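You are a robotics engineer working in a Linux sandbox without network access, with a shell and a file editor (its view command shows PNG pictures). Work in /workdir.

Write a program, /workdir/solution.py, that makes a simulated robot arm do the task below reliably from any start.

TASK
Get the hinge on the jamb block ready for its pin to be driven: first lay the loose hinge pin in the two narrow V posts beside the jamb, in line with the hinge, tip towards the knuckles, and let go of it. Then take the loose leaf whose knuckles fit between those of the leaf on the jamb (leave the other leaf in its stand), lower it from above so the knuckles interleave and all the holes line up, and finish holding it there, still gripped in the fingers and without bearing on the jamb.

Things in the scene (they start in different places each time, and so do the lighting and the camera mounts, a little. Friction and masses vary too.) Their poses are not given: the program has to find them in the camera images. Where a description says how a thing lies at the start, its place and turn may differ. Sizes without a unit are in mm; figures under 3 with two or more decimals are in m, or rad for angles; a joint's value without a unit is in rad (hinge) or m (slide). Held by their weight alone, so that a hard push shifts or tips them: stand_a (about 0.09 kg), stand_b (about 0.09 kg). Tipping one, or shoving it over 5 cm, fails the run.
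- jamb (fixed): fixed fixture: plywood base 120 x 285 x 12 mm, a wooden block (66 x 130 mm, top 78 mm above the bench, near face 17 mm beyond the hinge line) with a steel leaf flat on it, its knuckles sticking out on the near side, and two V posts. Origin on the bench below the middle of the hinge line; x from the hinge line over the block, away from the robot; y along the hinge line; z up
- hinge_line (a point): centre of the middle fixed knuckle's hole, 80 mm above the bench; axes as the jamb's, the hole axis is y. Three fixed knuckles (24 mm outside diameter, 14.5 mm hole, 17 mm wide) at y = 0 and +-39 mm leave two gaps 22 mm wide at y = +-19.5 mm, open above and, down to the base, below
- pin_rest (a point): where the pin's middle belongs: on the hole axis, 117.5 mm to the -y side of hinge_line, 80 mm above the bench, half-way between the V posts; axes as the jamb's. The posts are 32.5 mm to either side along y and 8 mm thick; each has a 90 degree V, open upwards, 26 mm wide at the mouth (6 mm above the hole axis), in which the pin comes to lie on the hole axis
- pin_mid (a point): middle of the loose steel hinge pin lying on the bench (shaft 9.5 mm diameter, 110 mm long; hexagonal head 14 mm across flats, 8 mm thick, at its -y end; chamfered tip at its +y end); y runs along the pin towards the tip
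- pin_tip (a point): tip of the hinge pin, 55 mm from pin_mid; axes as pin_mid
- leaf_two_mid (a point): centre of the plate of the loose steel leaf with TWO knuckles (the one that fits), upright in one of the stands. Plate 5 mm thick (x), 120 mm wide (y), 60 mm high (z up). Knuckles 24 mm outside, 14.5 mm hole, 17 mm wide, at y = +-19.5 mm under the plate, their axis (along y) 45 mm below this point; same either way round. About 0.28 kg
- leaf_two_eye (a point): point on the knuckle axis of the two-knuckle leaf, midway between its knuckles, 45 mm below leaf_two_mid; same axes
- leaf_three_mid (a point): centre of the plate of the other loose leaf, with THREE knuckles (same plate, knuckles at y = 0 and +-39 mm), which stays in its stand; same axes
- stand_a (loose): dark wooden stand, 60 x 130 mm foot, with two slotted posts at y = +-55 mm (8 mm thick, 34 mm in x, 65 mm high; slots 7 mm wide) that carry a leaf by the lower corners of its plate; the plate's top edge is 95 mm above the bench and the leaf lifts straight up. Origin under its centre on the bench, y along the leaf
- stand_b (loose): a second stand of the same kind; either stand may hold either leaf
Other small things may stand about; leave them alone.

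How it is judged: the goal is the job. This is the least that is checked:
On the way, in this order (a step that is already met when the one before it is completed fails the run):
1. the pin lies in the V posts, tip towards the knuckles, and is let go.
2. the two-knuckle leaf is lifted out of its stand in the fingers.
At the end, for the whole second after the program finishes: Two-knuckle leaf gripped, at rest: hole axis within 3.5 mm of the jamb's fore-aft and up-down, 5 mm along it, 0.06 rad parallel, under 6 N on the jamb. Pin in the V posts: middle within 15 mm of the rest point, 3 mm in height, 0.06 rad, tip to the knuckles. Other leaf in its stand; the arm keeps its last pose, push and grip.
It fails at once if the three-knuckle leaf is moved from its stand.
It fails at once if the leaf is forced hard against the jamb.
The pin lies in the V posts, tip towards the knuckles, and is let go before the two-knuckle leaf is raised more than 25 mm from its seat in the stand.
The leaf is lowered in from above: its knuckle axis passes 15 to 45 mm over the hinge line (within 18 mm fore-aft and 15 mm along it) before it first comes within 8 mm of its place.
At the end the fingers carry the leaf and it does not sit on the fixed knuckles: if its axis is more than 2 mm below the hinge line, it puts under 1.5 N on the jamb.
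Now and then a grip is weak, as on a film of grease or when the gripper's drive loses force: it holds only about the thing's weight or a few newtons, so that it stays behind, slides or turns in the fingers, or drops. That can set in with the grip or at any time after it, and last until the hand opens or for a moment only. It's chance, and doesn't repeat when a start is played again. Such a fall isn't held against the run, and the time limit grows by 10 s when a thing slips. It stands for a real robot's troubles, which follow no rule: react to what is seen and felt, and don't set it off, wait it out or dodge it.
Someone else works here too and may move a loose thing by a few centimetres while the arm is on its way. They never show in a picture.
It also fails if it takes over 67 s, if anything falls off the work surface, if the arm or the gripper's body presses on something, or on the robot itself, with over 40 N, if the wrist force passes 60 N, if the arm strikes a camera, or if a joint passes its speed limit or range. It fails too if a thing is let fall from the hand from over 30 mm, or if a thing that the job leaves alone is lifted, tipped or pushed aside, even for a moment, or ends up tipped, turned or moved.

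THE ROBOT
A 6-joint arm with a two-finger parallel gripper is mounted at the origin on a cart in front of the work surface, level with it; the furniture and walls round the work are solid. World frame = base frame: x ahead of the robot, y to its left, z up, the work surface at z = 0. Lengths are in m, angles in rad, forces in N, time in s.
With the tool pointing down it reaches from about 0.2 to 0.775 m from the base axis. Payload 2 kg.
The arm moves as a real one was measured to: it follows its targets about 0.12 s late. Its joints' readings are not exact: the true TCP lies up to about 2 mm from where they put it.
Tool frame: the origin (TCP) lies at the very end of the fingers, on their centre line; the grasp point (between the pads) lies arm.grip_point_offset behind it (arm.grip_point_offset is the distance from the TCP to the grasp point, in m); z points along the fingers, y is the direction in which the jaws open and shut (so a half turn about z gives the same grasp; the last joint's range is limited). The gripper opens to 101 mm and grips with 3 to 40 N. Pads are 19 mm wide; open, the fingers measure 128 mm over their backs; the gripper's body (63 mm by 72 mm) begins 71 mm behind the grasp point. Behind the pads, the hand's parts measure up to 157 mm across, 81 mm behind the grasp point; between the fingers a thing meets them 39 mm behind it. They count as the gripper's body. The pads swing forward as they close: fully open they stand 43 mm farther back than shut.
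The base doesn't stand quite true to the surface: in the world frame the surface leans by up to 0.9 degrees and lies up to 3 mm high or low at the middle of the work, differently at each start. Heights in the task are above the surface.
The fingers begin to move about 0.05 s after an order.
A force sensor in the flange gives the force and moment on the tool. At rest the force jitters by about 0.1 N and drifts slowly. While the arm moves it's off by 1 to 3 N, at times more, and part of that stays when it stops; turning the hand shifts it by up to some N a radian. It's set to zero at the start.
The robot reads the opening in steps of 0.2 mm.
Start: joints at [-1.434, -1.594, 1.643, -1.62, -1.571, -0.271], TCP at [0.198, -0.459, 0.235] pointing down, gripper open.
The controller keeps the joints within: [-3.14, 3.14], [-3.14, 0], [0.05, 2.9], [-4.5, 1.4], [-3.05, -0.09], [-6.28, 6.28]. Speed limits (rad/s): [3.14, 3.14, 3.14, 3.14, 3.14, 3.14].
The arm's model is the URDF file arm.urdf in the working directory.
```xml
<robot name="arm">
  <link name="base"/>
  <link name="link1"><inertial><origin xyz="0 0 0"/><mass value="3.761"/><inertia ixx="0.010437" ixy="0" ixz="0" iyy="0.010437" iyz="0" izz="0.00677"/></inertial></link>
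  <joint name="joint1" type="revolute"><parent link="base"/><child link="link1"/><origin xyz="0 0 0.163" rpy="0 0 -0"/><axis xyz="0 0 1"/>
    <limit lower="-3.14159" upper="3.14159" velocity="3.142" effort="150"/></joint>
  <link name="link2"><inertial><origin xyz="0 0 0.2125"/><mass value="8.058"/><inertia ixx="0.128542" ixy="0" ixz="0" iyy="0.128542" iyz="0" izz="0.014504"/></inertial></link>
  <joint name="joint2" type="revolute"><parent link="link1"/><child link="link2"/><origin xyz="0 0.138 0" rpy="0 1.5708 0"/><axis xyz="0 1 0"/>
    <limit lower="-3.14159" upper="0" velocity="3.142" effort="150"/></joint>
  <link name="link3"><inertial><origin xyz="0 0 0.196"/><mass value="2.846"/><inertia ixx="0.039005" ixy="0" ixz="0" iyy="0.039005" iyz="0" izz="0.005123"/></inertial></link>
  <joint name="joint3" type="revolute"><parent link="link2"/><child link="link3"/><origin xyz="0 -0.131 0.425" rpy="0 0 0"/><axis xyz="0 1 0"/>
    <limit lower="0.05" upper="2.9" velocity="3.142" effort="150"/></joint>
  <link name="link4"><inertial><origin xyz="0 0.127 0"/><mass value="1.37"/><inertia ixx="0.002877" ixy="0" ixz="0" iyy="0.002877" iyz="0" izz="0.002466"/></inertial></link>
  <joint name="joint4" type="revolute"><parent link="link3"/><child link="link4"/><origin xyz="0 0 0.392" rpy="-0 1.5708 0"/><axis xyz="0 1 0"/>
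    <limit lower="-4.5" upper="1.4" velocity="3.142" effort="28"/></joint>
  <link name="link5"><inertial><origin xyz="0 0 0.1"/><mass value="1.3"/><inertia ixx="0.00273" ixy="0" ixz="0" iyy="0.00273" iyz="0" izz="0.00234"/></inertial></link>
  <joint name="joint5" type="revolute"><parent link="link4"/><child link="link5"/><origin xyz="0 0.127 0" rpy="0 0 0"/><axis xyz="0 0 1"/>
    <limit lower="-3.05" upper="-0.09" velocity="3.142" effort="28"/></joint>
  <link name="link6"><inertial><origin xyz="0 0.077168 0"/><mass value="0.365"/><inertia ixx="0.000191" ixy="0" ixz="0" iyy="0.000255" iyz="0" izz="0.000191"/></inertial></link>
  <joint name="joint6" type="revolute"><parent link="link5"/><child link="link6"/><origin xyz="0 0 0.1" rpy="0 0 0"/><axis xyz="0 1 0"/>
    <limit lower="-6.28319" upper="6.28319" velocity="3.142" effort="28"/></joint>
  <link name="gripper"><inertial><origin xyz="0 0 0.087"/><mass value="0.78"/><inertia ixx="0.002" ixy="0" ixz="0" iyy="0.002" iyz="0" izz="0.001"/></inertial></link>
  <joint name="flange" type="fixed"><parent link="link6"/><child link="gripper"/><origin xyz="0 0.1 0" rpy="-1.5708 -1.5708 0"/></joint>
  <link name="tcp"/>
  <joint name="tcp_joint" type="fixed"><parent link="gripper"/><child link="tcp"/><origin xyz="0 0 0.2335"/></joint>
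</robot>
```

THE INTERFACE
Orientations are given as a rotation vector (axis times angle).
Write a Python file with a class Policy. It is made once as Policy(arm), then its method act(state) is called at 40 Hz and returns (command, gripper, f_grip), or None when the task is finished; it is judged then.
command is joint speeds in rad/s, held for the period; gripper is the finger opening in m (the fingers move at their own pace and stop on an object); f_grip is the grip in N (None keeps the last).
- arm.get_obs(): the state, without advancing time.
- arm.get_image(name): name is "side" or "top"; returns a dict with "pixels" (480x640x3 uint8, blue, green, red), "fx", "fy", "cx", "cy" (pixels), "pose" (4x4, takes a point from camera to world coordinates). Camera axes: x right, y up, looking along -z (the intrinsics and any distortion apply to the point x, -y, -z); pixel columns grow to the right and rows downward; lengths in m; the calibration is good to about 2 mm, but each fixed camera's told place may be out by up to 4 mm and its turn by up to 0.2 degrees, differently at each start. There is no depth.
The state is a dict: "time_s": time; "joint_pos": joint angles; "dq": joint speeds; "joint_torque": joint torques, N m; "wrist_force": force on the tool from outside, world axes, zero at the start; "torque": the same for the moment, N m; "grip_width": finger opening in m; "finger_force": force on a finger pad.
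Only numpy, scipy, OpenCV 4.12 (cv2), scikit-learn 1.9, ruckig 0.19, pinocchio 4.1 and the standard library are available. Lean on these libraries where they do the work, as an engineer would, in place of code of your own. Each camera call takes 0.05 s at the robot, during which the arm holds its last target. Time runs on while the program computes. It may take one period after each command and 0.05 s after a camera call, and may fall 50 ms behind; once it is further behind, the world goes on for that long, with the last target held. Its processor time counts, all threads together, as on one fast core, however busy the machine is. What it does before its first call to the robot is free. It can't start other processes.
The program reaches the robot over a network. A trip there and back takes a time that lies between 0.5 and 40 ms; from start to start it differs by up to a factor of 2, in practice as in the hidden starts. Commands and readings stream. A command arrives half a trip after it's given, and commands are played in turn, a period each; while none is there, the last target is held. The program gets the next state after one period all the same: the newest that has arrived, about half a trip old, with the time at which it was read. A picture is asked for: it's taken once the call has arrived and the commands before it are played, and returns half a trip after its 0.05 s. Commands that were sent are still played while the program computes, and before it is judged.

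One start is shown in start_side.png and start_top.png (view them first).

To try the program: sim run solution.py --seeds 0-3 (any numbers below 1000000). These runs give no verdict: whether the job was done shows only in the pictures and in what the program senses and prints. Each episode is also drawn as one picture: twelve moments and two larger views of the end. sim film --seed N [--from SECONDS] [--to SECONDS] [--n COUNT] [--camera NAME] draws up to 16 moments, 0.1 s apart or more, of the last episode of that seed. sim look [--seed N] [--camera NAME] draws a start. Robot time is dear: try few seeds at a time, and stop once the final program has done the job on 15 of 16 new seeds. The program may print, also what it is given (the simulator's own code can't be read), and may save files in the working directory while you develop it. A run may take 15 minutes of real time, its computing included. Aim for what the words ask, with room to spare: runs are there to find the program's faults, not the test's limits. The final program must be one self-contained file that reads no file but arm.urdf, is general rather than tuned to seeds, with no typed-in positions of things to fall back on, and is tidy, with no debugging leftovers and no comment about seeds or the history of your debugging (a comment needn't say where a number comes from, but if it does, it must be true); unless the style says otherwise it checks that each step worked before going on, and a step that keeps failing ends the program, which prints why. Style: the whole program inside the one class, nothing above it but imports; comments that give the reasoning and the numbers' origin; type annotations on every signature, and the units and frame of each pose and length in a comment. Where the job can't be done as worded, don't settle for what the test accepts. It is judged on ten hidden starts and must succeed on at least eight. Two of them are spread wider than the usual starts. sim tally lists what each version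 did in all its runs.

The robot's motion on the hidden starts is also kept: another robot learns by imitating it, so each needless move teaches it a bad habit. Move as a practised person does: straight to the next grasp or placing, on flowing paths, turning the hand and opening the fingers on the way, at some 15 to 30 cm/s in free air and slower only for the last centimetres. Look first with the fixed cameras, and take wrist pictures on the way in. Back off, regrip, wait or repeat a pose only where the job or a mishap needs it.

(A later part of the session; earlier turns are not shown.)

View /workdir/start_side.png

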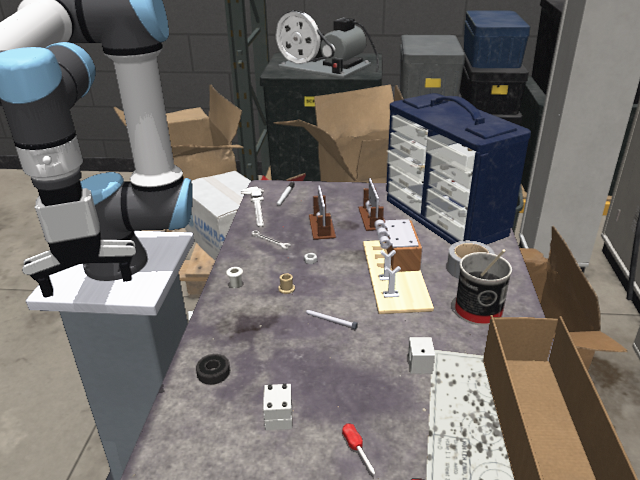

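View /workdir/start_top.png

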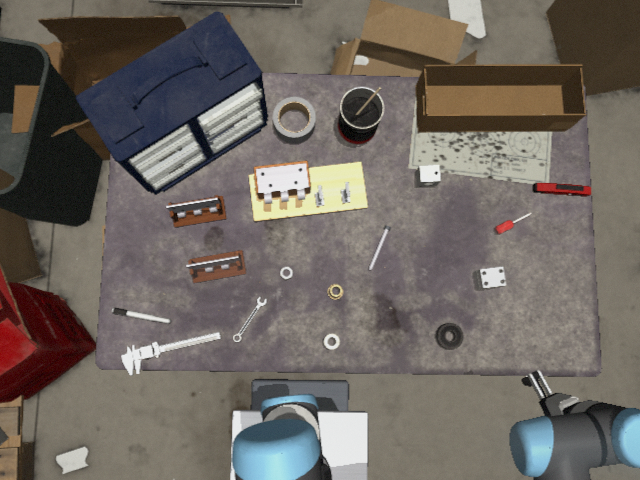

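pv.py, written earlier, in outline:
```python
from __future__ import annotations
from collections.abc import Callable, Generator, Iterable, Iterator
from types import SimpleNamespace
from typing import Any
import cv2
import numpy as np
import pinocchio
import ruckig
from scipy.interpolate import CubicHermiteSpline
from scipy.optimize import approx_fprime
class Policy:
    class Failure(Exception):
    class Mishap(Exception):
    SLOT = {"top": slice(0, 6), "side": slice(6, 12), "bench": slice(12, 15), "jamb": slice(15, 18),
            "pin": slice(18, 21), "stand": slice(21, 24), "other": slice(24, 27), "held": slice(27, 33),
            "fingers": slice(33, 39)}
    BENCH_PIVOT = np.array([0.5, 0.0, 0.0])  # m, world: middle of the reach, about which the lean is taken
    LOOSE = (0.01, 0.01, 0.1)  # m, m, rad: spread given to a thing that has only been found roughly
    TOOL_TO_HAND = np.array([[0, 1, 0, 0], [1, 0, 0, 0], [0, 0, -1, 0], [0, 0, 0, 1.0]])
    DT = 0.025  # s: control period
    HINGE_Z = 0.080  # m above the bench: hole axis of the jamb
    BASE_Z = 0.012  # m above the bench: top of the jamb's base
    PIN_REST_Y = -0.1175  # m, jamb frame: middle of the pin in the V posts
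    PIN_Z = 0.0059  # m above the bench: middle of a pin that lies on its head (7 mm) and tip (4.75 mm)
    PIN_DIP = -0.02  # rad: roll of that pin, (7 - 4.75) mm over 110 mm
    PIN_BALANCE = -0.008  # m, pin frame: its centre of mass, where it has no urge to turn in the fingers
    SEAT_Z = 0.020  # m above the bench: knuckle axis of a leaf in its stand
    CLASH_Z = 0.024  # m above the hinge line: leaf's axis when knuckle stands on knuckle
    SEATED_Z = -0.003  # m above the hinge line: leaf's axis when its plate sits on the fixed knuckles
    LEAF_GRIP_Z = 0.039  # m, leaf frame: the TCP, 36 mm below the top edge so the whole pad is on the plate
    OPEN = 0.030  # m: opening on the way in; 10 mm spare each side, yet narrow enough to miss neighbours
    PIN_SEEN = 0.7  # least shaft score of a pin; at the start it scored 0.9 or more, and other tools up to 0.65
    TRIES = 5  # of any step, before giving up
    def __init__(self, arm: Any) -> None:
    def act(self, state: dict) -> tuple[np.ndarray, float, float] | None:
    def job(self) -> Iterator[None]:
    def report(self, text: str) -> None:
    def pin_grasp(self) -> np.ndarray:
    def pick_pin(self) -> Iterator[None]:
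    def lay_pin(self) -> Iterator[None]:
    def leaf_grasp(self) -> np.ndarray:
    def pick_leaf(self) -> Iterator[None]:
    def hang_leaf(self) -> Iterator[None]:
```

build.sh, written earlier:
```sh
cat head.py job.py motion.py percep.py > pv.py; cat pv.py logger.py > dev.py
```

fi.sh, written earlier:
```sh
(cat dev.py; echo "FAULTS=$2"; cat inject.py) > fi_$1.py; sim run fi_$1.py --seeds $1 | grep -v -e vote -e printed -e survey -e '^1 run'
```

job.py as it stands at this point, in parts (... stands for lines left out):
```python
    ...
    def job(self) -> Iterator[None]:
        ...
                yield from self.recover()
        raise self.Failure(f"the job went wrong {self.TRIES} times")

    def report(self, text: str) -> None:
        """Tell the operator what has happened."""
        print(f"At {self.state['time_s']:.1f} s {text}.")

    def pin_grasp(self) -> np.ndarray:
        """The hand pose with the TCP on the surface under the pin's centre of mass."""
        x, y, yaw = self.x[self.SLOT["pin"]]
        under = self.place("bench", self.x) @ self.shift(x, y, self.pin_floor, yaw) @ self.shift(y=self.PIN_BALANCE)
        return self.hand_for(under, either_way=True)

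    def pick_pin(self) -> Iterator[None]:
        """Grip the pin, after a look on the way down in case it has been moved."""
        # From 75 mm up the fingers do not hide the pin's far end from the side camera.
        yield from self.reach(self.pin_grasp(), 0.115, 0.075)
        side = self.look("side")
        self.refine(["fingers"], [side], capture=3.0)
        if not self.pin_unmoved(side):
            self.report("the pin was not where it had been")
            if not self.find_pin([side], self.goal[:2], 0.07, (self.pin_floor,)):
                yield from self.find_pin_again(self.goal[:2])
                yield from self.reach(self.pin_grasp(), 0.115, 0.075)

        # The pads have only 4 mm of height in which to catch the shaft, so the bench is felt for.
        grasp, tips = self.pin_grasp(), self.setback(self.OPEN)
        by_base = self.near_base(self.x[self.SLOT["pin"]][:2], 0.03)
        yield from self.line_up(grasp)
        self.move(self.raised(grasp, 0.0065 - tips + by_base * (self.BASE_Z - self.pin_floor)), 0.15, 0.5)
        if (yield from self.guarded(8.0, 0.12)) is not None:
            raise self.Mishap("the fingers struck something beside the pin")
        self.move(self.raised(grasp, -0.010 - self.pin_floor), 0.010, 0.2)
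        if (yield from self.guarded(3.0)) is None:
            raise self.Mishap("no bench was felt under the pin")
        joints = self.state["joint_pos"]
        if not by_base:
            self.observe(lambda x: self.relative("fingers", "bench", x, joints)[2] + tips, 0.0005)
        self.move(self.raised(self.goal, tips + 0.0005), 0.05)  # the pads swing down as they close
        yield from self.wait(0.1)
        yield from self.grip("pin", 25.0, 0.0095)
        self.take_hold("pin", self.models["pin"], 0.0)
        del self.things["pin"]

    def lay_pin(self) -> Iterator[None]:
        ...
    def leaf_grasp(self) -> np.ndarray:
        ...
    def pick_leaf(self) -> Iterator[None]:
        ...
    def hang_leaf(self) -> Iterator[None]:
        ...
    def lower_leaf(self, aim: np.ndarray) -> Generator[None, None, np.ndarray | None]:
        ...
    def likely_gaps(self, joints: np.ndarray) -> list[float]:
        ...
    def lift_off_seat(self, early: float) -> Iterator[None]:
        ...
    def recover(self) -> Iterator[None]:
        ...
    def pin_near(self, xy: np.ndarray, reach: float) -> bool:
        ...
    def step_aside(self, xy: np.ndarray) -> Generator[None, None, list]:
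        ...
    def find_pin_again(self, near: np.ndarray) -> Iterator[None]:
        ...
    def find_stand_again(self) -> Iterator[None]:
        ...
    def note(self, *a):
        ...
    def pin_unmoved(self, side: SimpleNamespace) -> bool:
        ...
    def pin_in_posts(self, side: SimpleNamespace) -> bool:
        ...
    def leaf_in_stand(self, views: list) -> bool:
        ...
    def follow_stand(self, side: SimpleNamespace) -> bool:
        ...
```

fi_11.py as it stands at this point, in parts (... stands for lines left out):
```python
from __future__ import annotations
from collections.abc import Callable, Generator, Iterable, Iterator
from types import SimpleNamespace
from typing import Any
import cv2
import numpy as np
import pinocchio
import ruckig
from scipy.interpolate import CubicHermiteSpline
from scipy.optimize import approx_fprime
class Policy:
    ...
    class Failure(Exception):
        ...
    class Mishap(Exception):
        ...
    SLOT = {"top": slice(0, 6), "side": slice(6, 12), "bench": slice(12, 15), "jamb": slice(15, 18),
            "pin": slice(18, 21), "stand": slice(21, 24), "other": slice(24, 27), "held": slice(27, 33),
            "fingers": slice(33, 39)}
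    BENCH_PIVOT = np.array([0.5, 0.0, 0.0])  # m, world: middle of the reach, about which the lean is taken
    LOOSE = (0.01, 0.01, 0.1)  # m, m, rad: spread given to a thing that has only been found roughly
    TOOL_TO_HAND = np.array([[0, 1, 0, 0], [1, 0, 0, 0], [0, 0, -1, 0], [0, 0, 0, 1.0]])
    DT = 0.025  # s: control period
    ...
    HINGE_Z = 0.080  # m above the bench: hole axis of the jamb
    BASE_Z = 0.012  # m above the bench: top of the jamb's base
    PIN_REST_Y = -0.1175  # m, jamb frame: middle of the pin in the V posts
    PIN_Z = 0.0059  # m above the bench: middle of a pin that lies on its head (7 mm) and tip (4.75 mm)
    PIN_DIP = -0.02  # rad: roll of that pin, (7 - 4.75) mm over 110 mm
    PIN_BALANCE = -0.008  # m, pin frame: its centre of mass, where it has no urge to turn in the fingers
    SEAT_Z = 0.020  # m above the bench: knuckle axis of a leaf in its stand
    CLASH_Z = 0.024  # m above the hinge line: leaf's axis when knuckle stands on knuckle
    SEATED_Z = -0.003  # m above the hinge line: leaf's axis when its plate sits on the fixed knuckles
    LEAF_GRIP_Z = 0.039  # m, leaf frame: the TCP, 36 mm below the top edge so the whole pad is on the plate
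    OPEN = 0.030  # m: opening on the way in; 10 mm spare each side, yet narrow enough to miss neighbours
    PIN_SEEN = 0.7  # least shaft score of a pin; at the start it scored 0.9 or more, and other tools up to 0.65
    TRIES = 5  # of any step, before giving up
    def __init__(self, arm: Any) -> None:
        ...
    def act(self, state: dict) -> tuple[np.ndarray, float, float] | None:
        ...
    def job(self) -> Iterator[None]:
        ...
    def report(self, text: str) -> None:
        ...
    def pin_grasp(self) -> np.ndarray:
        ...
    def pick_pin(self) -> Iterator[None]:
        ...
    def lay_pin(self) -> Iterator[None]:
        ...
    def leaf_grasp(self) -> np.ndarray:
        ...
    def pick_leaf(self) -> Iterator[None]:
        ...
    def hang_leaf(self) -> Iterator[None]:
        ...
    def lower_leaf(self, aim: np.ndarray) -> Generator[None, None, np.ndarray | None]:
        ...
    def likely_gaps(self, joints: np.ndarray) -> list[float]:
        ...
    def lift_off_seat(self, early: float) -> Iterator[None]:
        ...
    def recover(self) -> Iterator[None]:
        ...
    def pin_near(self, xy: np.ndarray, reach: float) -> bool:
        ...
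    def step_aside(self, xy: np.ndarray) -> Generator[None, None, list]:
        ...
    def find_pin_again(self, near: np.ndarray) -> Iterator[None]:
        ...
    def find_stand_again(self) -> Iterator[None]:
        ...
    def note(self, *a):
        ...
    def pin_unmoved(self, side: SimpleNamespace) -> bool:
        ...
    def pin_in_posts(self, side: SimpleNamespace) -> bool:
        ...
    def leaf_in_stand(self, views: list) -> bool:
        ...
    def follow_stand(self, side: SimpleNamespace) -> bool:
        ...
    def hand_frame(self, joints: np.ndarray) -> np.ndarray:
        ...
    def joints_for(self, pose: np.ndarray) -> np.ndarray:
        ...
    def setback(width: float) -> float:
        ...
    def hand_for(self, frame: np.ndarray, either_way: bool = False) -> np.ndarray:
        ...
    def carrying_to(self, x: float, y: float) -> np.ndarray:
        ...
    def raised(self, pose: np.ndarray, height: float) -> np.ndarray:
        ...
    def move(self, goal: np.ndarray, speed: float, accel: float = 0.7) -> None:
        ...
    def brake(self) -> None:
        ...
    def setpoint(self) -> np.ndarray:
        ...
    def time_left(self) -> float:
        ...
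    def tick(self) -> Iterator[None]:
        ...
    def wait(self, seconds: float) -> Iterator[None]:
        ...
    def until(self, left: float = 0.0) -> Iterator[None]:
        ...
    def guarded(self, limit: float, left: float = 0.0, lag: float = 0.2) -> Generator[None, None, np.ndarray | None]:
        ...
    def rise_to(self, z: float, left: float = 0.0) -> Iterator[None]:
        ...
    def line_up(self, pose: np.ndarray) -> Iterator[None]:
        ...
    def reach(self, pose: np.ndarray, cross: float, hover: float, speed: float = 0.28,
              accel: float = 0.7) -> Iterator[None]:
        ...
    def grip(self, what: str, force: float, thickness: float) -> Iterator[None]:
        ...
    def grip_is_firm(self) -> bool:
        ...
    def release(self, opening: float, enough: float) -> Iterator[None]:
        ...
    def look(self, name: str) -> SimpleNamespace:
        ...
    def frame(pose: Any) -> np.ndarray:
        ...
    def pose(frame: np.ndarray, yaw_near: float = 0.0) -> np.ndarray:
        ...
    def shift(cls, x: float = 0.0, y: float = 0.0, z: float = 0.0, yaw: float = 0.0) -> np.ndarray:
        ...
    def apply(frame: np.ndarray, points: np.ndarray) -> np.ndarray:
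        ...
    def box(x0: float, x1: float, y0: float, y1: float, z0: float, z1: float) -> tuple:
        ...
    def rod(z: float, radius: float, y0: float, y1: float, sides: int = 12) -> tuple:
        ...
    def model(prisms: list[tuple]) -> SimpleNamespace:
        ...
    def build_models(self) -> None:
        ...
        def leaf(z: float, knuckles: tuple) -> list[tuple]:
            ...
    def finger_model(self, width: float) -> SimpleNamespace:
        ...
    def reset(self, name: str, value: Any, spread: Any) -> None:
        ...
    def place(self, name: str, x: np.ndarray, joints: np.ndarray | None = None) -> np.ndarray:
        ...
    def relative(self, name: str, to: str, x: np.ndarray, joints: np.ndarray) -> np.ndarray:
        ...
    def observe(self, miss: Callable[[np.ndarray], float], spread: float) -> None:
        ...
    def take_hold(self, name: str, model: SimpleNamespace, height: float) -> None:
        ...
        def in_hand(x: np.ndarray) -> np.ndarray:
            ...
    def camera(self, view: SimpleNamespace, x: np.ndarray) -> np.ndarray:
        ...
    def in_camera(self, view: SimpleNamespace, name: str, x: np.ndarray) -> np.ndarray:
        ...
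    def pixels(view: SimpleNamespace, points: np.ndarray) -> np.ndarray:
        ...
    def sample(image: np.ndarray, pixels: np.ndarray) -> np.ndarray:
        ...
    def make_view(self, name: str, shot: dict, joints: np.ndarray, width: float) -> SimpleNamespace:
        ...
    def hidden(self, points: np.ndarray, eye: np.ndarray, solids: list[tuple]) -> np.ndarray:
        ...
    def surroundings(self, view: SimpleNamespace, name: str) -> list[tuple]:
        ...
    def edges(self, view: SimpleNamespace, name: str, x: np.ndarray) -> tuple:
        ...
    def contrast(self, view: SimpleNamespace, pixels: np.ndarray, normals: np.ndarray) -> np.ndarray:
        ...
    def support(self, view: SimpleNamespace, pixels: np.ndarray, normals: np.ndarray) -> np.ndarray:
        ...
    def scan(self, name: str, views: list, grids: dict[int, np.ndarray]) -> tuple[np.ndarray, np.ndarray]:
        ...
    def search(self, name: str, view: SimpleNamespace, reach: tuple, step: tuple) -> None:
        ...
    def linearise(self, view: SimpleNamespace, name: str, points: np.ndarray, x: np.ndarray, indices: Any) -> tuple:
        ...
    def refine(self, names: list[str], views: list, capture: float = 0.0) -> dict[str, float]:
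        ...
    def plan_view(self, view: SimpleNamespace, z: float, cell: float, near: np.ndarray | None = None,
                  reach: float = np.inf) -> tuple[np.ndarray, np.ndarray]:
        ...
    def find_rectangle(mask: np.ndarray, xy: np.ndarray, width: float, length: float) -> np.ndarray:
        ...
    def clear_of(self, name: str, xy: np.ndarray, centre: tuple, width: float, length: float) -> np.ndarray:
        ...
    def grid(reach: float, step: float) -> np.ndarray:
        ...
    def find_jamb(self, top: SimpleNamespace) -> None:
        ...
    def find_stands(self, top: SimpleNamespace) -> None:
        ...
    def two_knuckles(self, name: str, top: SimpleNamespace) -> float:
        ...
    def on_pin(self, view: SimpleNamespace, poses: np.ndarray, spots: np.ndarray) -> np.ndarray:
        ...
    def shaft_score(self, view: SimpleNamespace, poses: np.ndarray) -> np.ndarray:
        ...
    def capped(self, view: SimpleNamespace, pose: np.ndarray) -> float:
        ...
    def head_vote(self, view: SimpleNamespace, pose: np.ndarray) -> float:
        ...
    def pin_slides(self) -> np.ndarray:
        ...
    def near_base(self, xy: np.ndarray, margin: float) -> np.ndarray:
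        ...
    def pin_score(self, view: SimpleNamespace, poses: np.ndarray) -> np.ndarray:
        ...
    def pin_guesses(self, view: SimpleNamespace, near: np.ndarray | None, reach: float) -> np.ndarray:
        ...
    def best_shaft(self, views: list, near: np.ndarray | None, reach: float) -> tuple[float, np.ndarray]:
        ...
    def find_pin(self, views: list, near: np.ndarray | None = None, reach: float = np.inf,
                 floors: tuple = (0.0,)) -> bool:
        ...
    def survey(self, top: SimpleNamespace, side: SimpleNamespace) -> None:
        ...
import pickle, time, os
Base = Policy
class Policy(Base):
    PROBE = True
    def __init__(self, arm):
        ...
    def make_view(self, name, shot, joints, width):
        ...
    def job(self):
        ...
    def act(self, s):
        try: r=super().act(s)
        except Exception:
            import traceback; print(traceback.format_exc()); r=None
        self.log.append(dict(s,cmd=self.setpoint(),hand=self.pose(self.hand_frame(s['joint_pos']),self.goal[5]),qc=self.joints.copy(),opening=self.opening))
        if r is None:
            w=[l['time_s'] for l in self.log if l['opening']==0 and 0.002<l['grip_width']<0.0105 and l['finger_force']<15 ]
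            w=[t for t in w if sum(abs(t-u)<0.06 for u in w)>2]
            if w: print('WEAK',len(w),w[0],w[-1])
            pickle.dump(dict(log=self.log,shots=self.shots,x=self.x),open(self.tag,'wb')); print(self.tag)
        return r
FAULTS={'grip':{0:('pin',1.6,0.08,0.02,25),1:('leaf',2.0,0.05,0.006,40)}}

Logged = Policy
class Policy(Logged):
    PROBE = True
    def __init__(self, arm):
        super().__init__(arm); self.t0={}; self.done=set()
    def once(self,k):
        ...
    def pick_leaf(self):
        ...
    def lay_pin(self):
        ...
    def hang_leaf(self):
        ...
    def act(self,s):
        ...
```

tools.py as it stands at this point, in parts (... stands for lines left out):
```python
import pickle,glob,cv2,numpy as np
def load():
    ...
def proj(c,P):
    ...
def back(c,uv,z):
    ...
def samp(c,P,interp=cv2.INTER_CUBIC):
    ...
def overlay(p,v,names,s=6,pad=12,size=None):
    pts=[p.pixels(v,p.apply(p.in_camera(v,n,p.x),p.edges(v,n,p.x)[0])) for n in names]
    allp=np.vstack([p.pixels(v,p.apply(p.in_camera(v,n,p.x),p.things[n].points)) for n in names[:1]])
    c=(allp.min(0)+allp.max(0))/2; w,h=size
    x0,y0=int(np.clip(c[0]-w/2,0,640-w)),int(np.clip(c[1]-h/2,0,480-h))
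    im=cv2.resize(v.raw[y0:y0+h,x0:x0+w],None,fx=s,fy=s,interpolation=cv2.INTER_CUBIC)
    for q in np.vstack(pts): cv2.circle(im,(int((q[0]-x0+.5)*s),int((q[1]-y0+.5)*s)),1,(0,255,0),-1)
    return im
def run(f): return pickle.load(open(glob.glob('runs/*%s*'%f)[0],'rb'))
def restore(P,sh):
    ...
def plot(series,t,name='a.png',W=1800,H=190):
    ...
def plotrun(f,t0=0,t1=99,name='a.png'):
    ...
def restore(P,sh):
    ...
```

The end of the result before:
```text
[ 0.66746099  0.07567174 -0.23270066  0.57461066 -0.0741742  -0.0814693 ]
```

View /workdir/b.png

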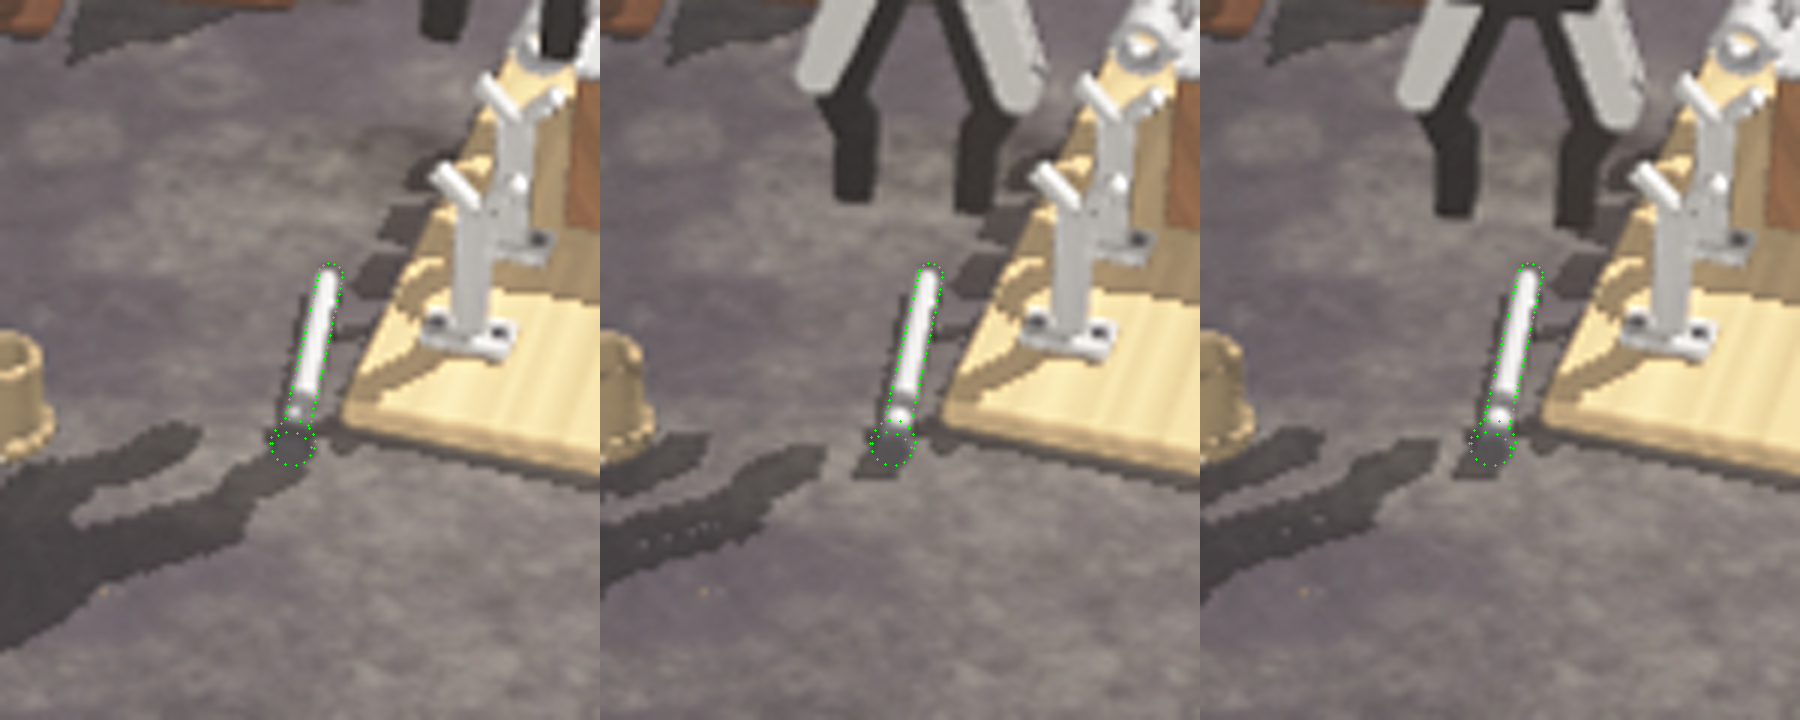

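```bash
cd /workdir; python - <<'E'
s=open('job.py').read()
a=s.index('    def pin_grasp'); b=s.index('    def pick_pin')
s=s[:a]+'''    def pin_grasp(self) -> np.ndarray:
        """Set the opening, and return the hand pose with the TCP on the surface under the pin's centre of mass.

        If the pin has fallen beside the jamb's base, the opening narrows and the grasp moves along the pin
        to keep the fingers off the plywood, but only by the 16 mm that still let them pass between the posts.
        """
        x, y, yaw = self.x[self.SLOT["pin"]]
        lying = self.shift(x, y, self.pin_floor, yaw)

        def on_base(choice: tuple[float, float]) -> int:
            corners = np.array([(side * (choice[0] / 2 + 0.013), choice[1] + end, 0.0)
                                for side in (-1, 1) for end in (-0.0095, 0.0095)])
            return sum(self.near_base(self.apply(lying, corners)[:, :2], margin).sum() for margin in (0.0, 0.002))

        choices = [(opening, along) for opening in (self.OPEN, 0.020, 0.015)
                   for along in (self.PIN_BALANCE, 0.0, -0.016, 0.008, 0.016)]
        self.opening, along = choices[0] if self.pin_floor == self.BASE_Z else min(choices, key=on_base)
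        return self.hand_for(self.place("bench", self.x) @ lying @ self.shift(y=along), either_way=True)

'''+s[b:]
s=s.replace("grasp, tips = self.pin_grasp(), self.setback(self.OPEN)\n        by_base = self.near_base(self.x[self.SLOT[\"pin\"]][:2], 0.03)","grasp = self.pin_grasp()\n        tips, by_base = self.setback(self.opening), self.near_base(self.x[self.SLOT[\"pin\"]][:2], 0.035)")
s=s.replace("        self.move(self.raised(grasp, 0.0065 - tips + by_base * (self.BASE_Z - self.pin_floor)), 0.15, 0.5)\n","        height, speed = (self.BASE_Z - self.pin_floor + 0.003, 0.05) if by_base else (0.0065, 0.15)\n        self.move(self.raised(grasp, height - tips), speed, 0.5)\n")
open('job.py','w').write(s)
E
sh build.sh; sh fi.sh 11 "{'grip':{0:('pin',1.6,0.08,0.02,25),1:('leaf',2.0,0.05,0.006,40)}}";  sh fi.sh 13 "{'y':-0.004,'grip':{0:('pin',1.45,0.08,0.02,25),1:('leaf',4.0,2.2,0.0,4)}}"; sh fi.sh 14 "{'grip':{0:('pin',2.1,0.08,0.02,25),1:('leaf',1.0,0.075,0.0065,40)}}"
```

```text
seed 11: ran (30.6 s, 0.49 s of it while the program computed)
  peaks (forces smoothed over 0.04 s; joint_speed as a share of its limit): {'wrist_N': 24.58, 'joint_speed': 0.3}
    0.0 find pin 1.0 [0.3891, -0.2148, 1.3248] 0.0
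    2.52 pin unmoved 1.0 1.0
    4.33 observe -0.001 0.0014
    At 5.2 s the pin slipped out of the fingers.
    6.28 in posts 0.4419 0.4422
    6.28 find pin 1.0 [0.3945, -0.2192, 4.4675] 0.0
    7.12 pin unmoved 1.0 1.0
    8.83 observe -0.0 0.0007
    11.46 swing 0.6567 0.6567 0.04
    12.43 V [-0.0001, -0.1175, 0.0819, -0.0, 0.0003, 0.0]
    14.62 in posts 0.8736 0.4403
    14.62 stand 0.6553 0.6553 [0.0, 0.0, 0.0]
    20.32 hinge [-2.1967, -0.0427, 12.3745] [-0.0002, -0.0, 0.0137]
    At 20.3 s the leaf sat on the knuckles 17 mm early.
    22.23 hinge [-0.9019, 0.2484, 1.5979] [-0.0, -0.0, -0.0003]
    At 22.2 s the leaf sat on the knuckles 3 mm early.
    24.2 hinge None [-0.0002, -0.0, -0.0003]
    At 24.2 s the pin lies in the posts and the leaf is held in the hinge.
    DONE at 24.2
    PROBE [2.68 3.05 2.67 2.39] err x 0.3 y 0.2 z -0.6
    WEAK 46 4.9083 22.2
    runs/r1799223027107_2011.pkl
seed 11 drawn, picture: /workdir/pics/film_32_11.png
seed 13: ran (34.76 s, 0.45 s of it while the program computed)
  peaks (forces smoothed over 0.04 s; joint_speed as a share of its limit): {'wrist_N': 15.79, 'joint_speed': 0.65}; upsets: ['hinge_pin was moved 32 mm at 1.5 s']
    0.0 find pin 0.9878 [0.4938, -0.2933, 2.5964] 0.0
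    2.6 pin unmoved 0.4497 1.0
    At 2.6 s the pin was not where it had been.
    2.6 find pin 1.0 [0.4779, -0.3215, 2.6052] 0.0
    4.54 observe 0.0006 0.0014
    At 6.7 s the pin slipped out of the fingers.
    7.79 in posts 0.4229 0.4697
    7.79 find pin 1.0 [0.4839, -0.1837, -1.9155] 0.0
    9.11 pin unmoved 0.8641 0.9558
    14.47 swing 0.9049 0.9049 0.0
    15.56 V [-0.0001, -0.1175, 0.0804, -0.0, 0.0004, 0.0]
    17.73 in posts 0.8602 0.4788
    17.73 stand 0.7357 0.7357 [0.0, 0.0, 0.0]
    22.59 hinge [-0.7967, -0.2733, 10.7348] [-0.0001, 0.0, 0.0234]
    At 22.6 s knuckle met knuckle.
    22.59 observe -0.0006 0.0007
    23.94 hinge [-2.2935, -0.8121, 12.3263] [0.0, 0.004, 0.0247]
    At 23.9 s knuckle met knuckle.
    26.94 hinge [-0.4172, 0.5009, 13.6534] [-0.0001, -0.004, -0.0024]
    At 26.9 s the leaf sat on the knuckles 1 mm early.
    28.24 hinge None [-0.0002, -0.004, -0.0002]
    At 28.2 s the pin lies in the posts and the leaf is held in the hinge.
    DONE at 28.2417
    PROBE [3.08 2.71 3.12 2.66] err x -0.1 y -0.2 z -0.3
    WEAK 88 23.3417 25.5167
    runs/r1799223097926_2051.pkl
seed 13 drawn, picture: /workdir/pics/film_33_13.png
seed 14: ran (16.5 s, 0.69 s of it while the program computed)
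  peaks (forces smoothed over 0.04 s; joint_speed as a share of its limit): {'wrist_N': 16.33, 'joint_speed': 0.51}
    0.0 find pin 0.9461 [0.4171, -0.229, -1.9843] 0.0
    2.54 pin unmoved 0.8805 0.8805
    3.96 observe 0.003 0.0013
    6.68 swing 0.5695 0.6886 0.28
    At 6.7 s the pin had swung in the fingers.
    At 6.8 s the pin slipped out of the fingers.
    7.58 in posts 0.7187 0.4747
    10.11 in posts 0.8234 0.4743
    10.11 stand 0.6254 0.6254 [0.0, 0.0, 0.0]
    At 12.9 s the leaf slipped out of the fingers.
    Stopped: the two-knuckle leaf is out of its stand, where its faces cannot be gripped.
    WEAK 6 12.75 12.875
    runs/r1799223157878_2074.pkl
seed 14 drawn, picture: /workdir/pics/film_34_14.png
```

```bash
cd /workdir; python -c "
from tools import *
plotrun('2011',16,24.5)
print([(round(l['time_s'],2),round(l['grip_width']*1000,1),round(l['finger_force'],1)) for l in run('2011')['log'] if 4.5<l['time_s']<5.3])
"
```

View /workdir/a.png

View /workdir/pics/film_34_14.png

```text
[(4.53, 26.0, 0.0), (4.55, 22.8, 0.0), (4.58, 19.6, 0.0), (4.6, 16.6, 0.0), (4.62, 13.4, 0.2), (4.65, 10.2, 0.0), (4.67, 7.6, 19.5), (4.7, 7.4, 22.6), (4.72, 7.4, 22.5), (4.75, 7.4, 22.5), (4.78, 7.4, 22.5), (4.8, 7.4, 22.5), (4.83, 7.4, 22.5), (4.85, 7.4, 22.5), (4.88, 7.4, 22.5), (4.9, 7.4, 22.5), (4.92, 7.4, 22.5), (4.95, 7.4, 22.5), (4.97, 7.4, 22.5), (5.0, 7.4, 22.5), (5.03, 7.4, 22.5), (5.05, 7.4, 22.5), (5.08, 7.4, 22.5), (5.1, 7.4, 22.5), (5.12, 7.4, 22.5), (5.15, 7.4, 22.5), (5.17, 7.4, 22.5), (5.2, 7.4, 22.5), (5.22, 7.4, 22.5), (5.25, 7.4, 22.5), (5.28, 7.4, 22.5)]
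```

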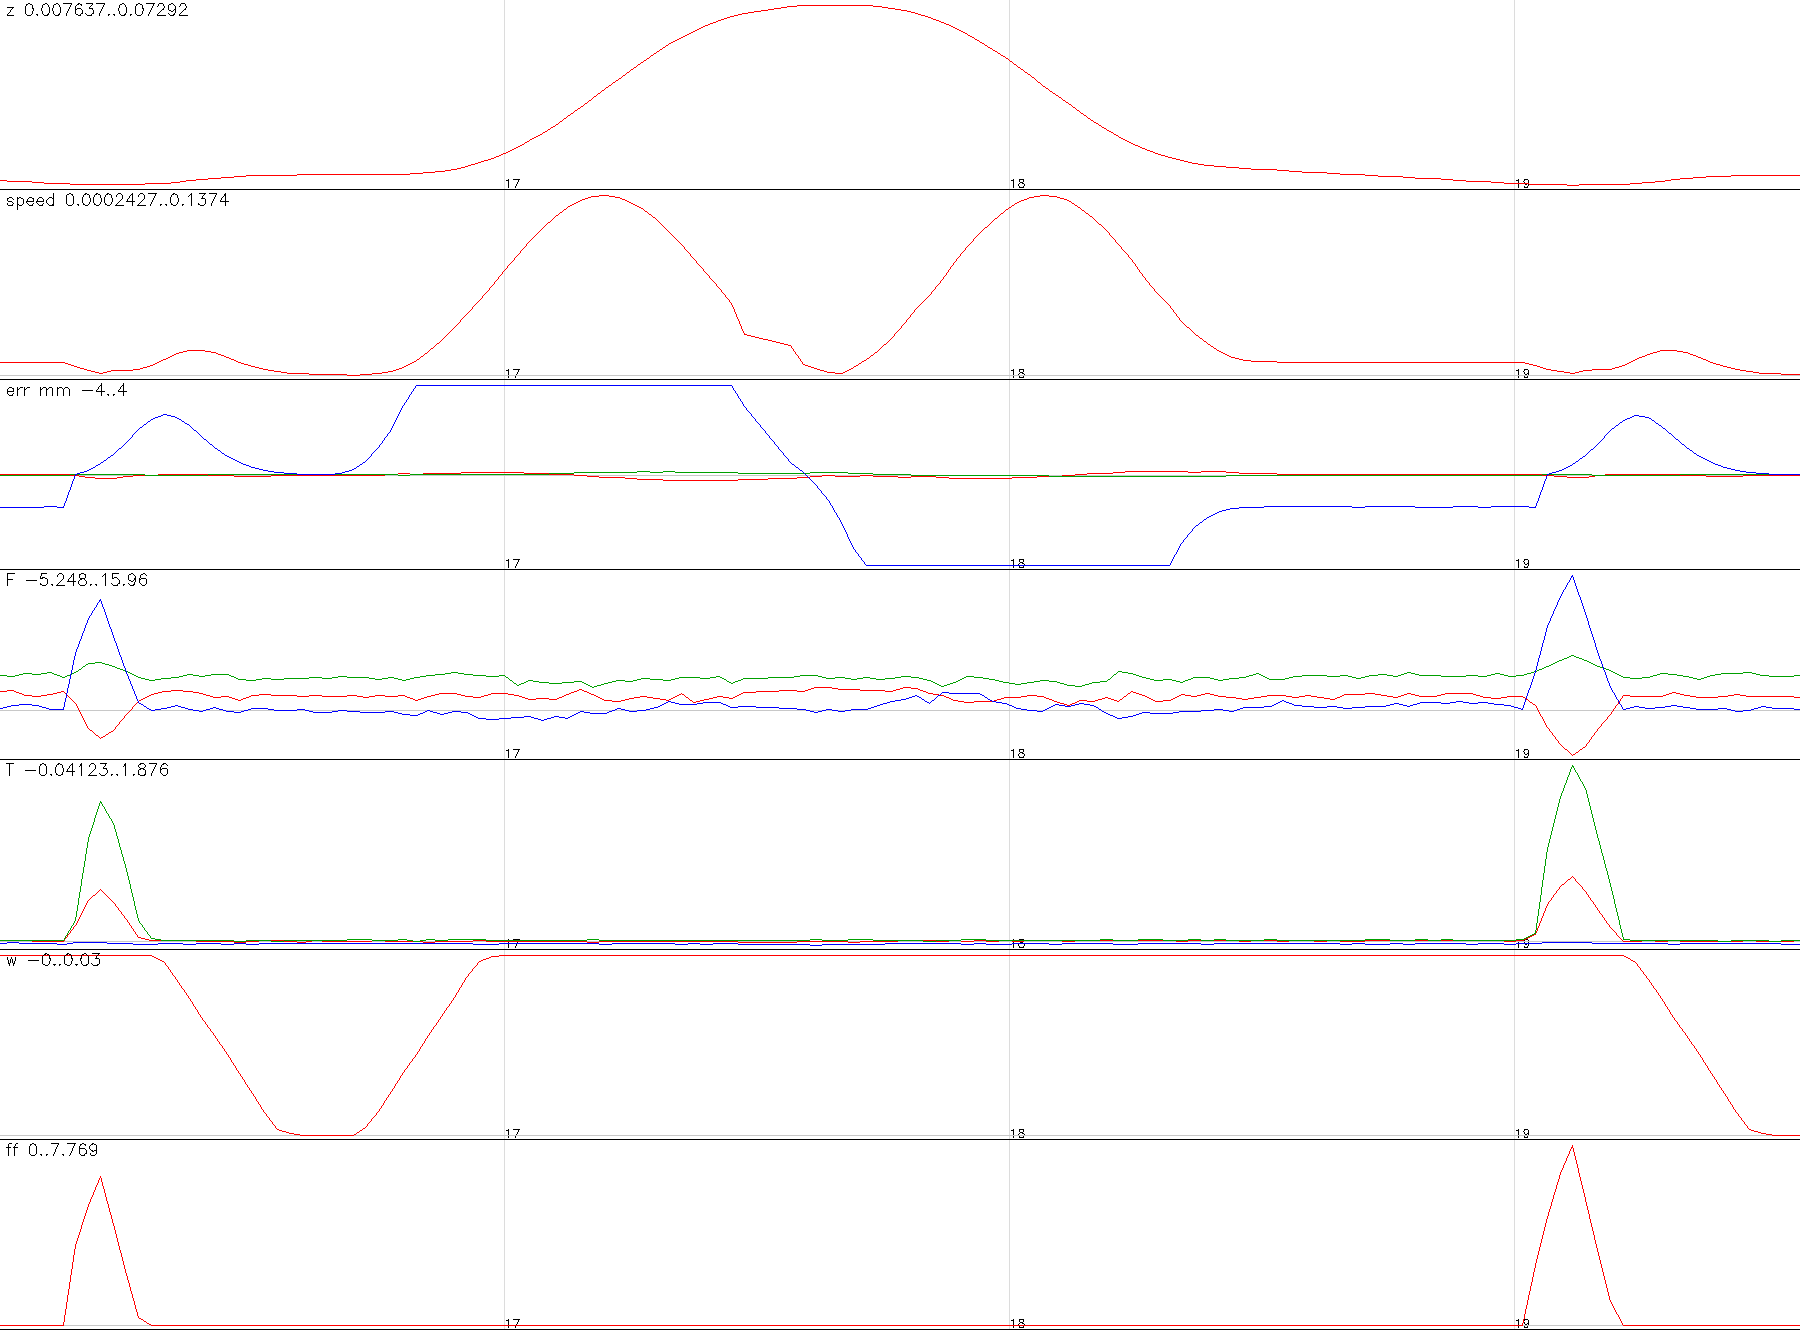

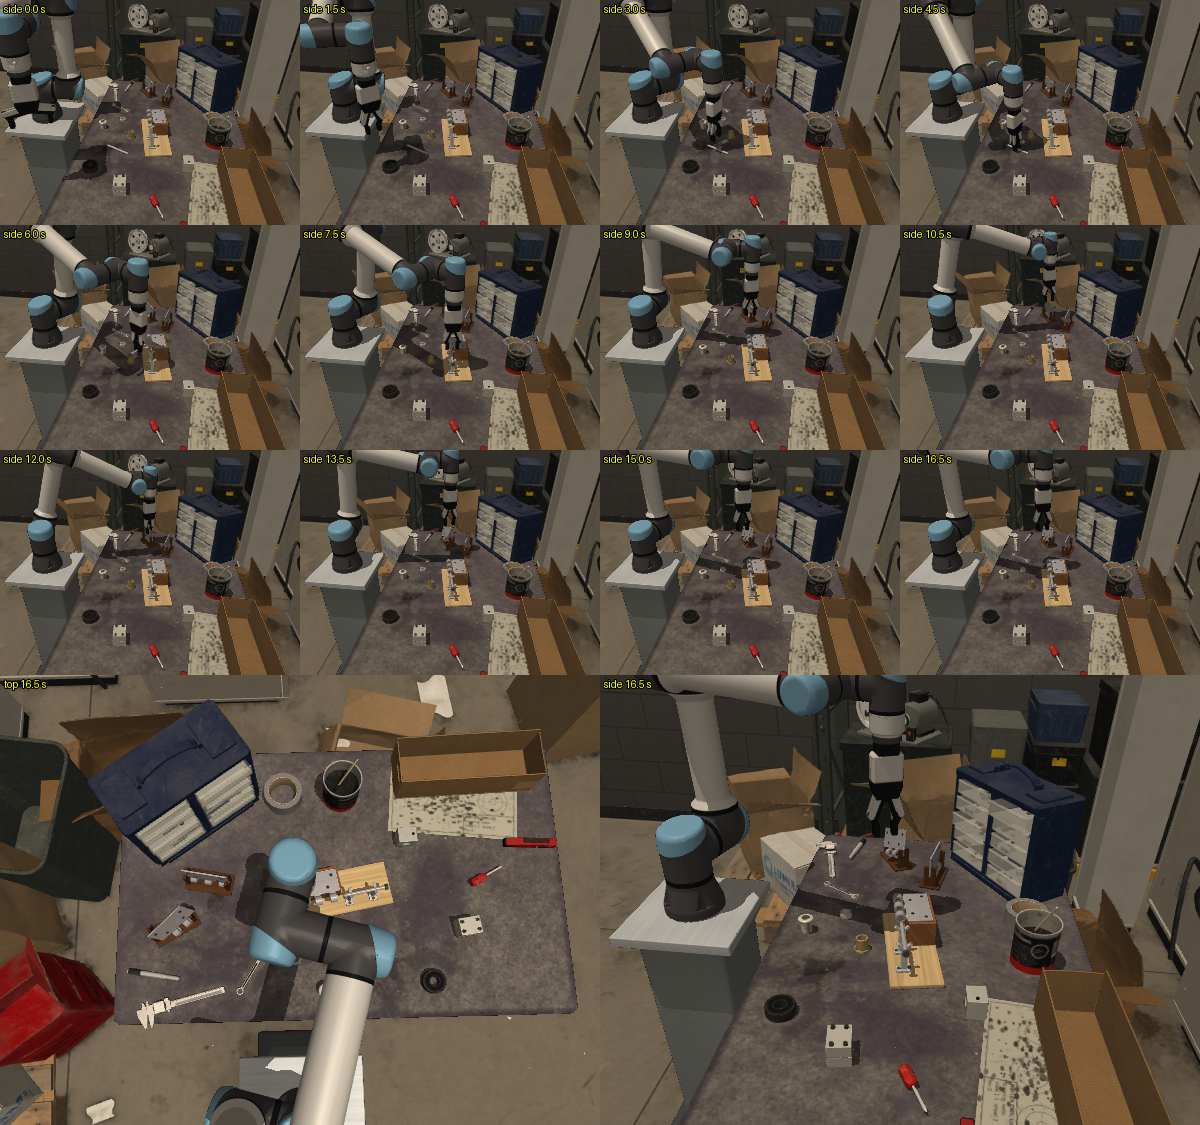

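```bash
cd /workdir; sed -i "s#'runs/\*%s\*'%f#'runs/*_%s.pkl'%f#" tools.py; python -c "
from tools import *
plotrun('2011',16,24.5)
print([(round(l['time_s'],2),round(l['grip_width']*1000,1),round(l['finger_force'],1)) for l in run('2011')['log'] if 4.5<l['time_s']<5.3])
"
```

View /workdir/a.png

```text
[(4.51, 28.8, 0.0), (4.53, 26.0, 0.0), (4.56, 22.8, 0.0), (4.58, 19.6, 0.0), (4.61, 16.6, 0.0), (4.63, 13.4, 0.3), (4.66, 10.2, 0.0), (4.68, 7.6, 19.5), (4.71, 7.4, 22.6), (4.73, 7.4, 22.5), (4.76, 7.4, 22.5), (4.78, 7.4, 22.5), (4.81, 7.4, 22.5), (4.83, 7.4, 22.5), (4.86, 7.4, 22.5), (4.88, 7.8, 19.2), (4.91, 8.4, 11.7), (4.93, 8.4, 11.2), (4.96, 8.4, 10.1), (4.98, 8.6, 10.0), (5.01, 8.6, 9.8), (5.03, 8.6, 9.7), (5.06, 8.6, 9.6), (5.08, 8.6, 9.5), (5.11, 8.6, 9.3), (5.13, 8.6, 9.1), (5.16, 8.6, 8.1), (5.18, 7.8, 4.5), (5.21, 2.8, 0.0), (5.23, 0.4, 0.0), (5.26, 0.0, 0.0), (5.28, 1.2, 0.0)]
```

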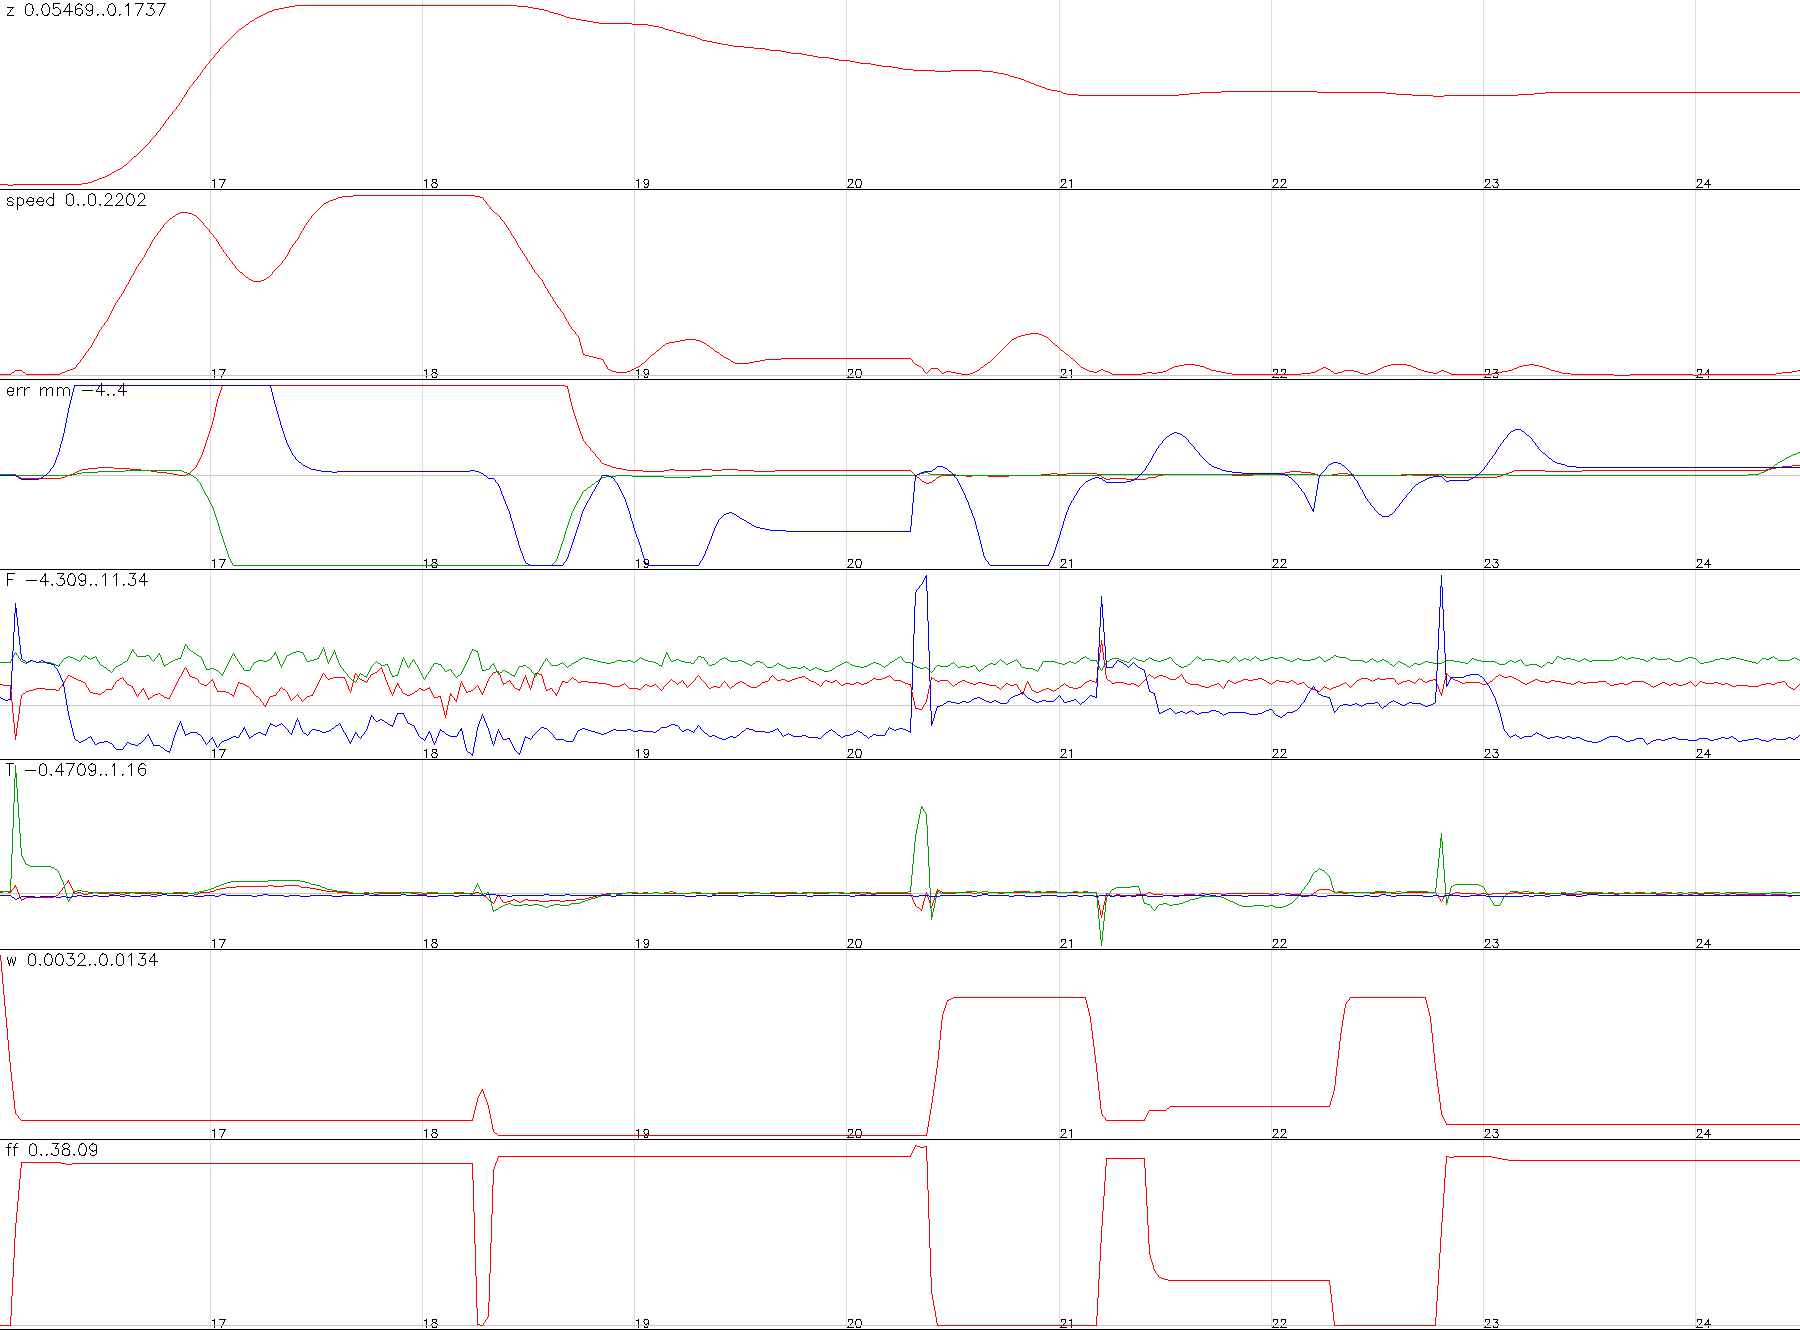

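```bash
cd /workdir; python - <<'E'
from tools import *
import pv
for f in ('2011','1916','1893','2074','1939'):
  L=run(f)['log']; F=np.array([l['wrist_force'] for l in L])
  P=np.array([np.linalg.norm(F[i]-np.median(F[max(i-19,0):max(i-7,1)],0)) for i in range(len(F))])
  print(f,[(round(L[i]['time_s'],1),round(P[i])) for i in range(1,len(P)-1) if P[i]>12 and P[i]>=P[i-1] and P[i]>P[i+1]])
L=run('1939')['log']; print(L[0]['hand'], [round(l['joint_pos'][5]-l['joint_pos'][0]+l['hand'][5],2) for l in L[::150]])
votes=[]
pv.Policy.note=lambda s,*a: votes.append(np.clip(a[1],-1.5,1.5).sum().round(1)) if a[0]=='vote' else None
for d in load()+[{s['name']:s['shot'] for s in run('2074')['shots'][:2]}|{'s':load()[0]['s']}]:
    p=pv.Policy(None); p.state=d['s']; p.survey(*[p.make_view(n,d[n],d['s']['joint_pos'],0.1) for n in ('top','side')])
print(np.reshape(votes,(-1,2)).tolist())
E
```

```text
2011 [(4.4, 32), (8.9, 27), (20.4, 14)]
1916 [(4.4, 33), (10.4, 15), (13.3, 15), (16.2, 14), (19.1, 17)]
1893 [(4.5, 17), (10.5, 23), (22.2, 19)]
2074 [(4.0, 23)]
1939 [(4.0, 16), (7.2, 15)]
[ 1.98298207e-01 -4.58988277e-01  2.34988731e-01 -4.52321127e-06
 -6.22769747e-06 -2.73379665e+00] [np.float64(-1.57), np.float64(-1.57), np.float64(-1.57), np.float64(-1.57), np.float64(-1.57), np.float64(-1.57), np.float64(-1.57)]
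[[1.4, -0.1], [1.6, 2.0], [1.6, 2.0], [1.8, 1.8], [2.1, 2.3], [-1.8, -1.2], [-1.3, -1.8], [2.4, 1.8], [-2.4, -1.6], [-1.5, -1.3], [-2.2, -2.3], [1.8, 1.3], [-2.2, -2.9], [1.3, 1.2], [1.4, 0.5]]
```

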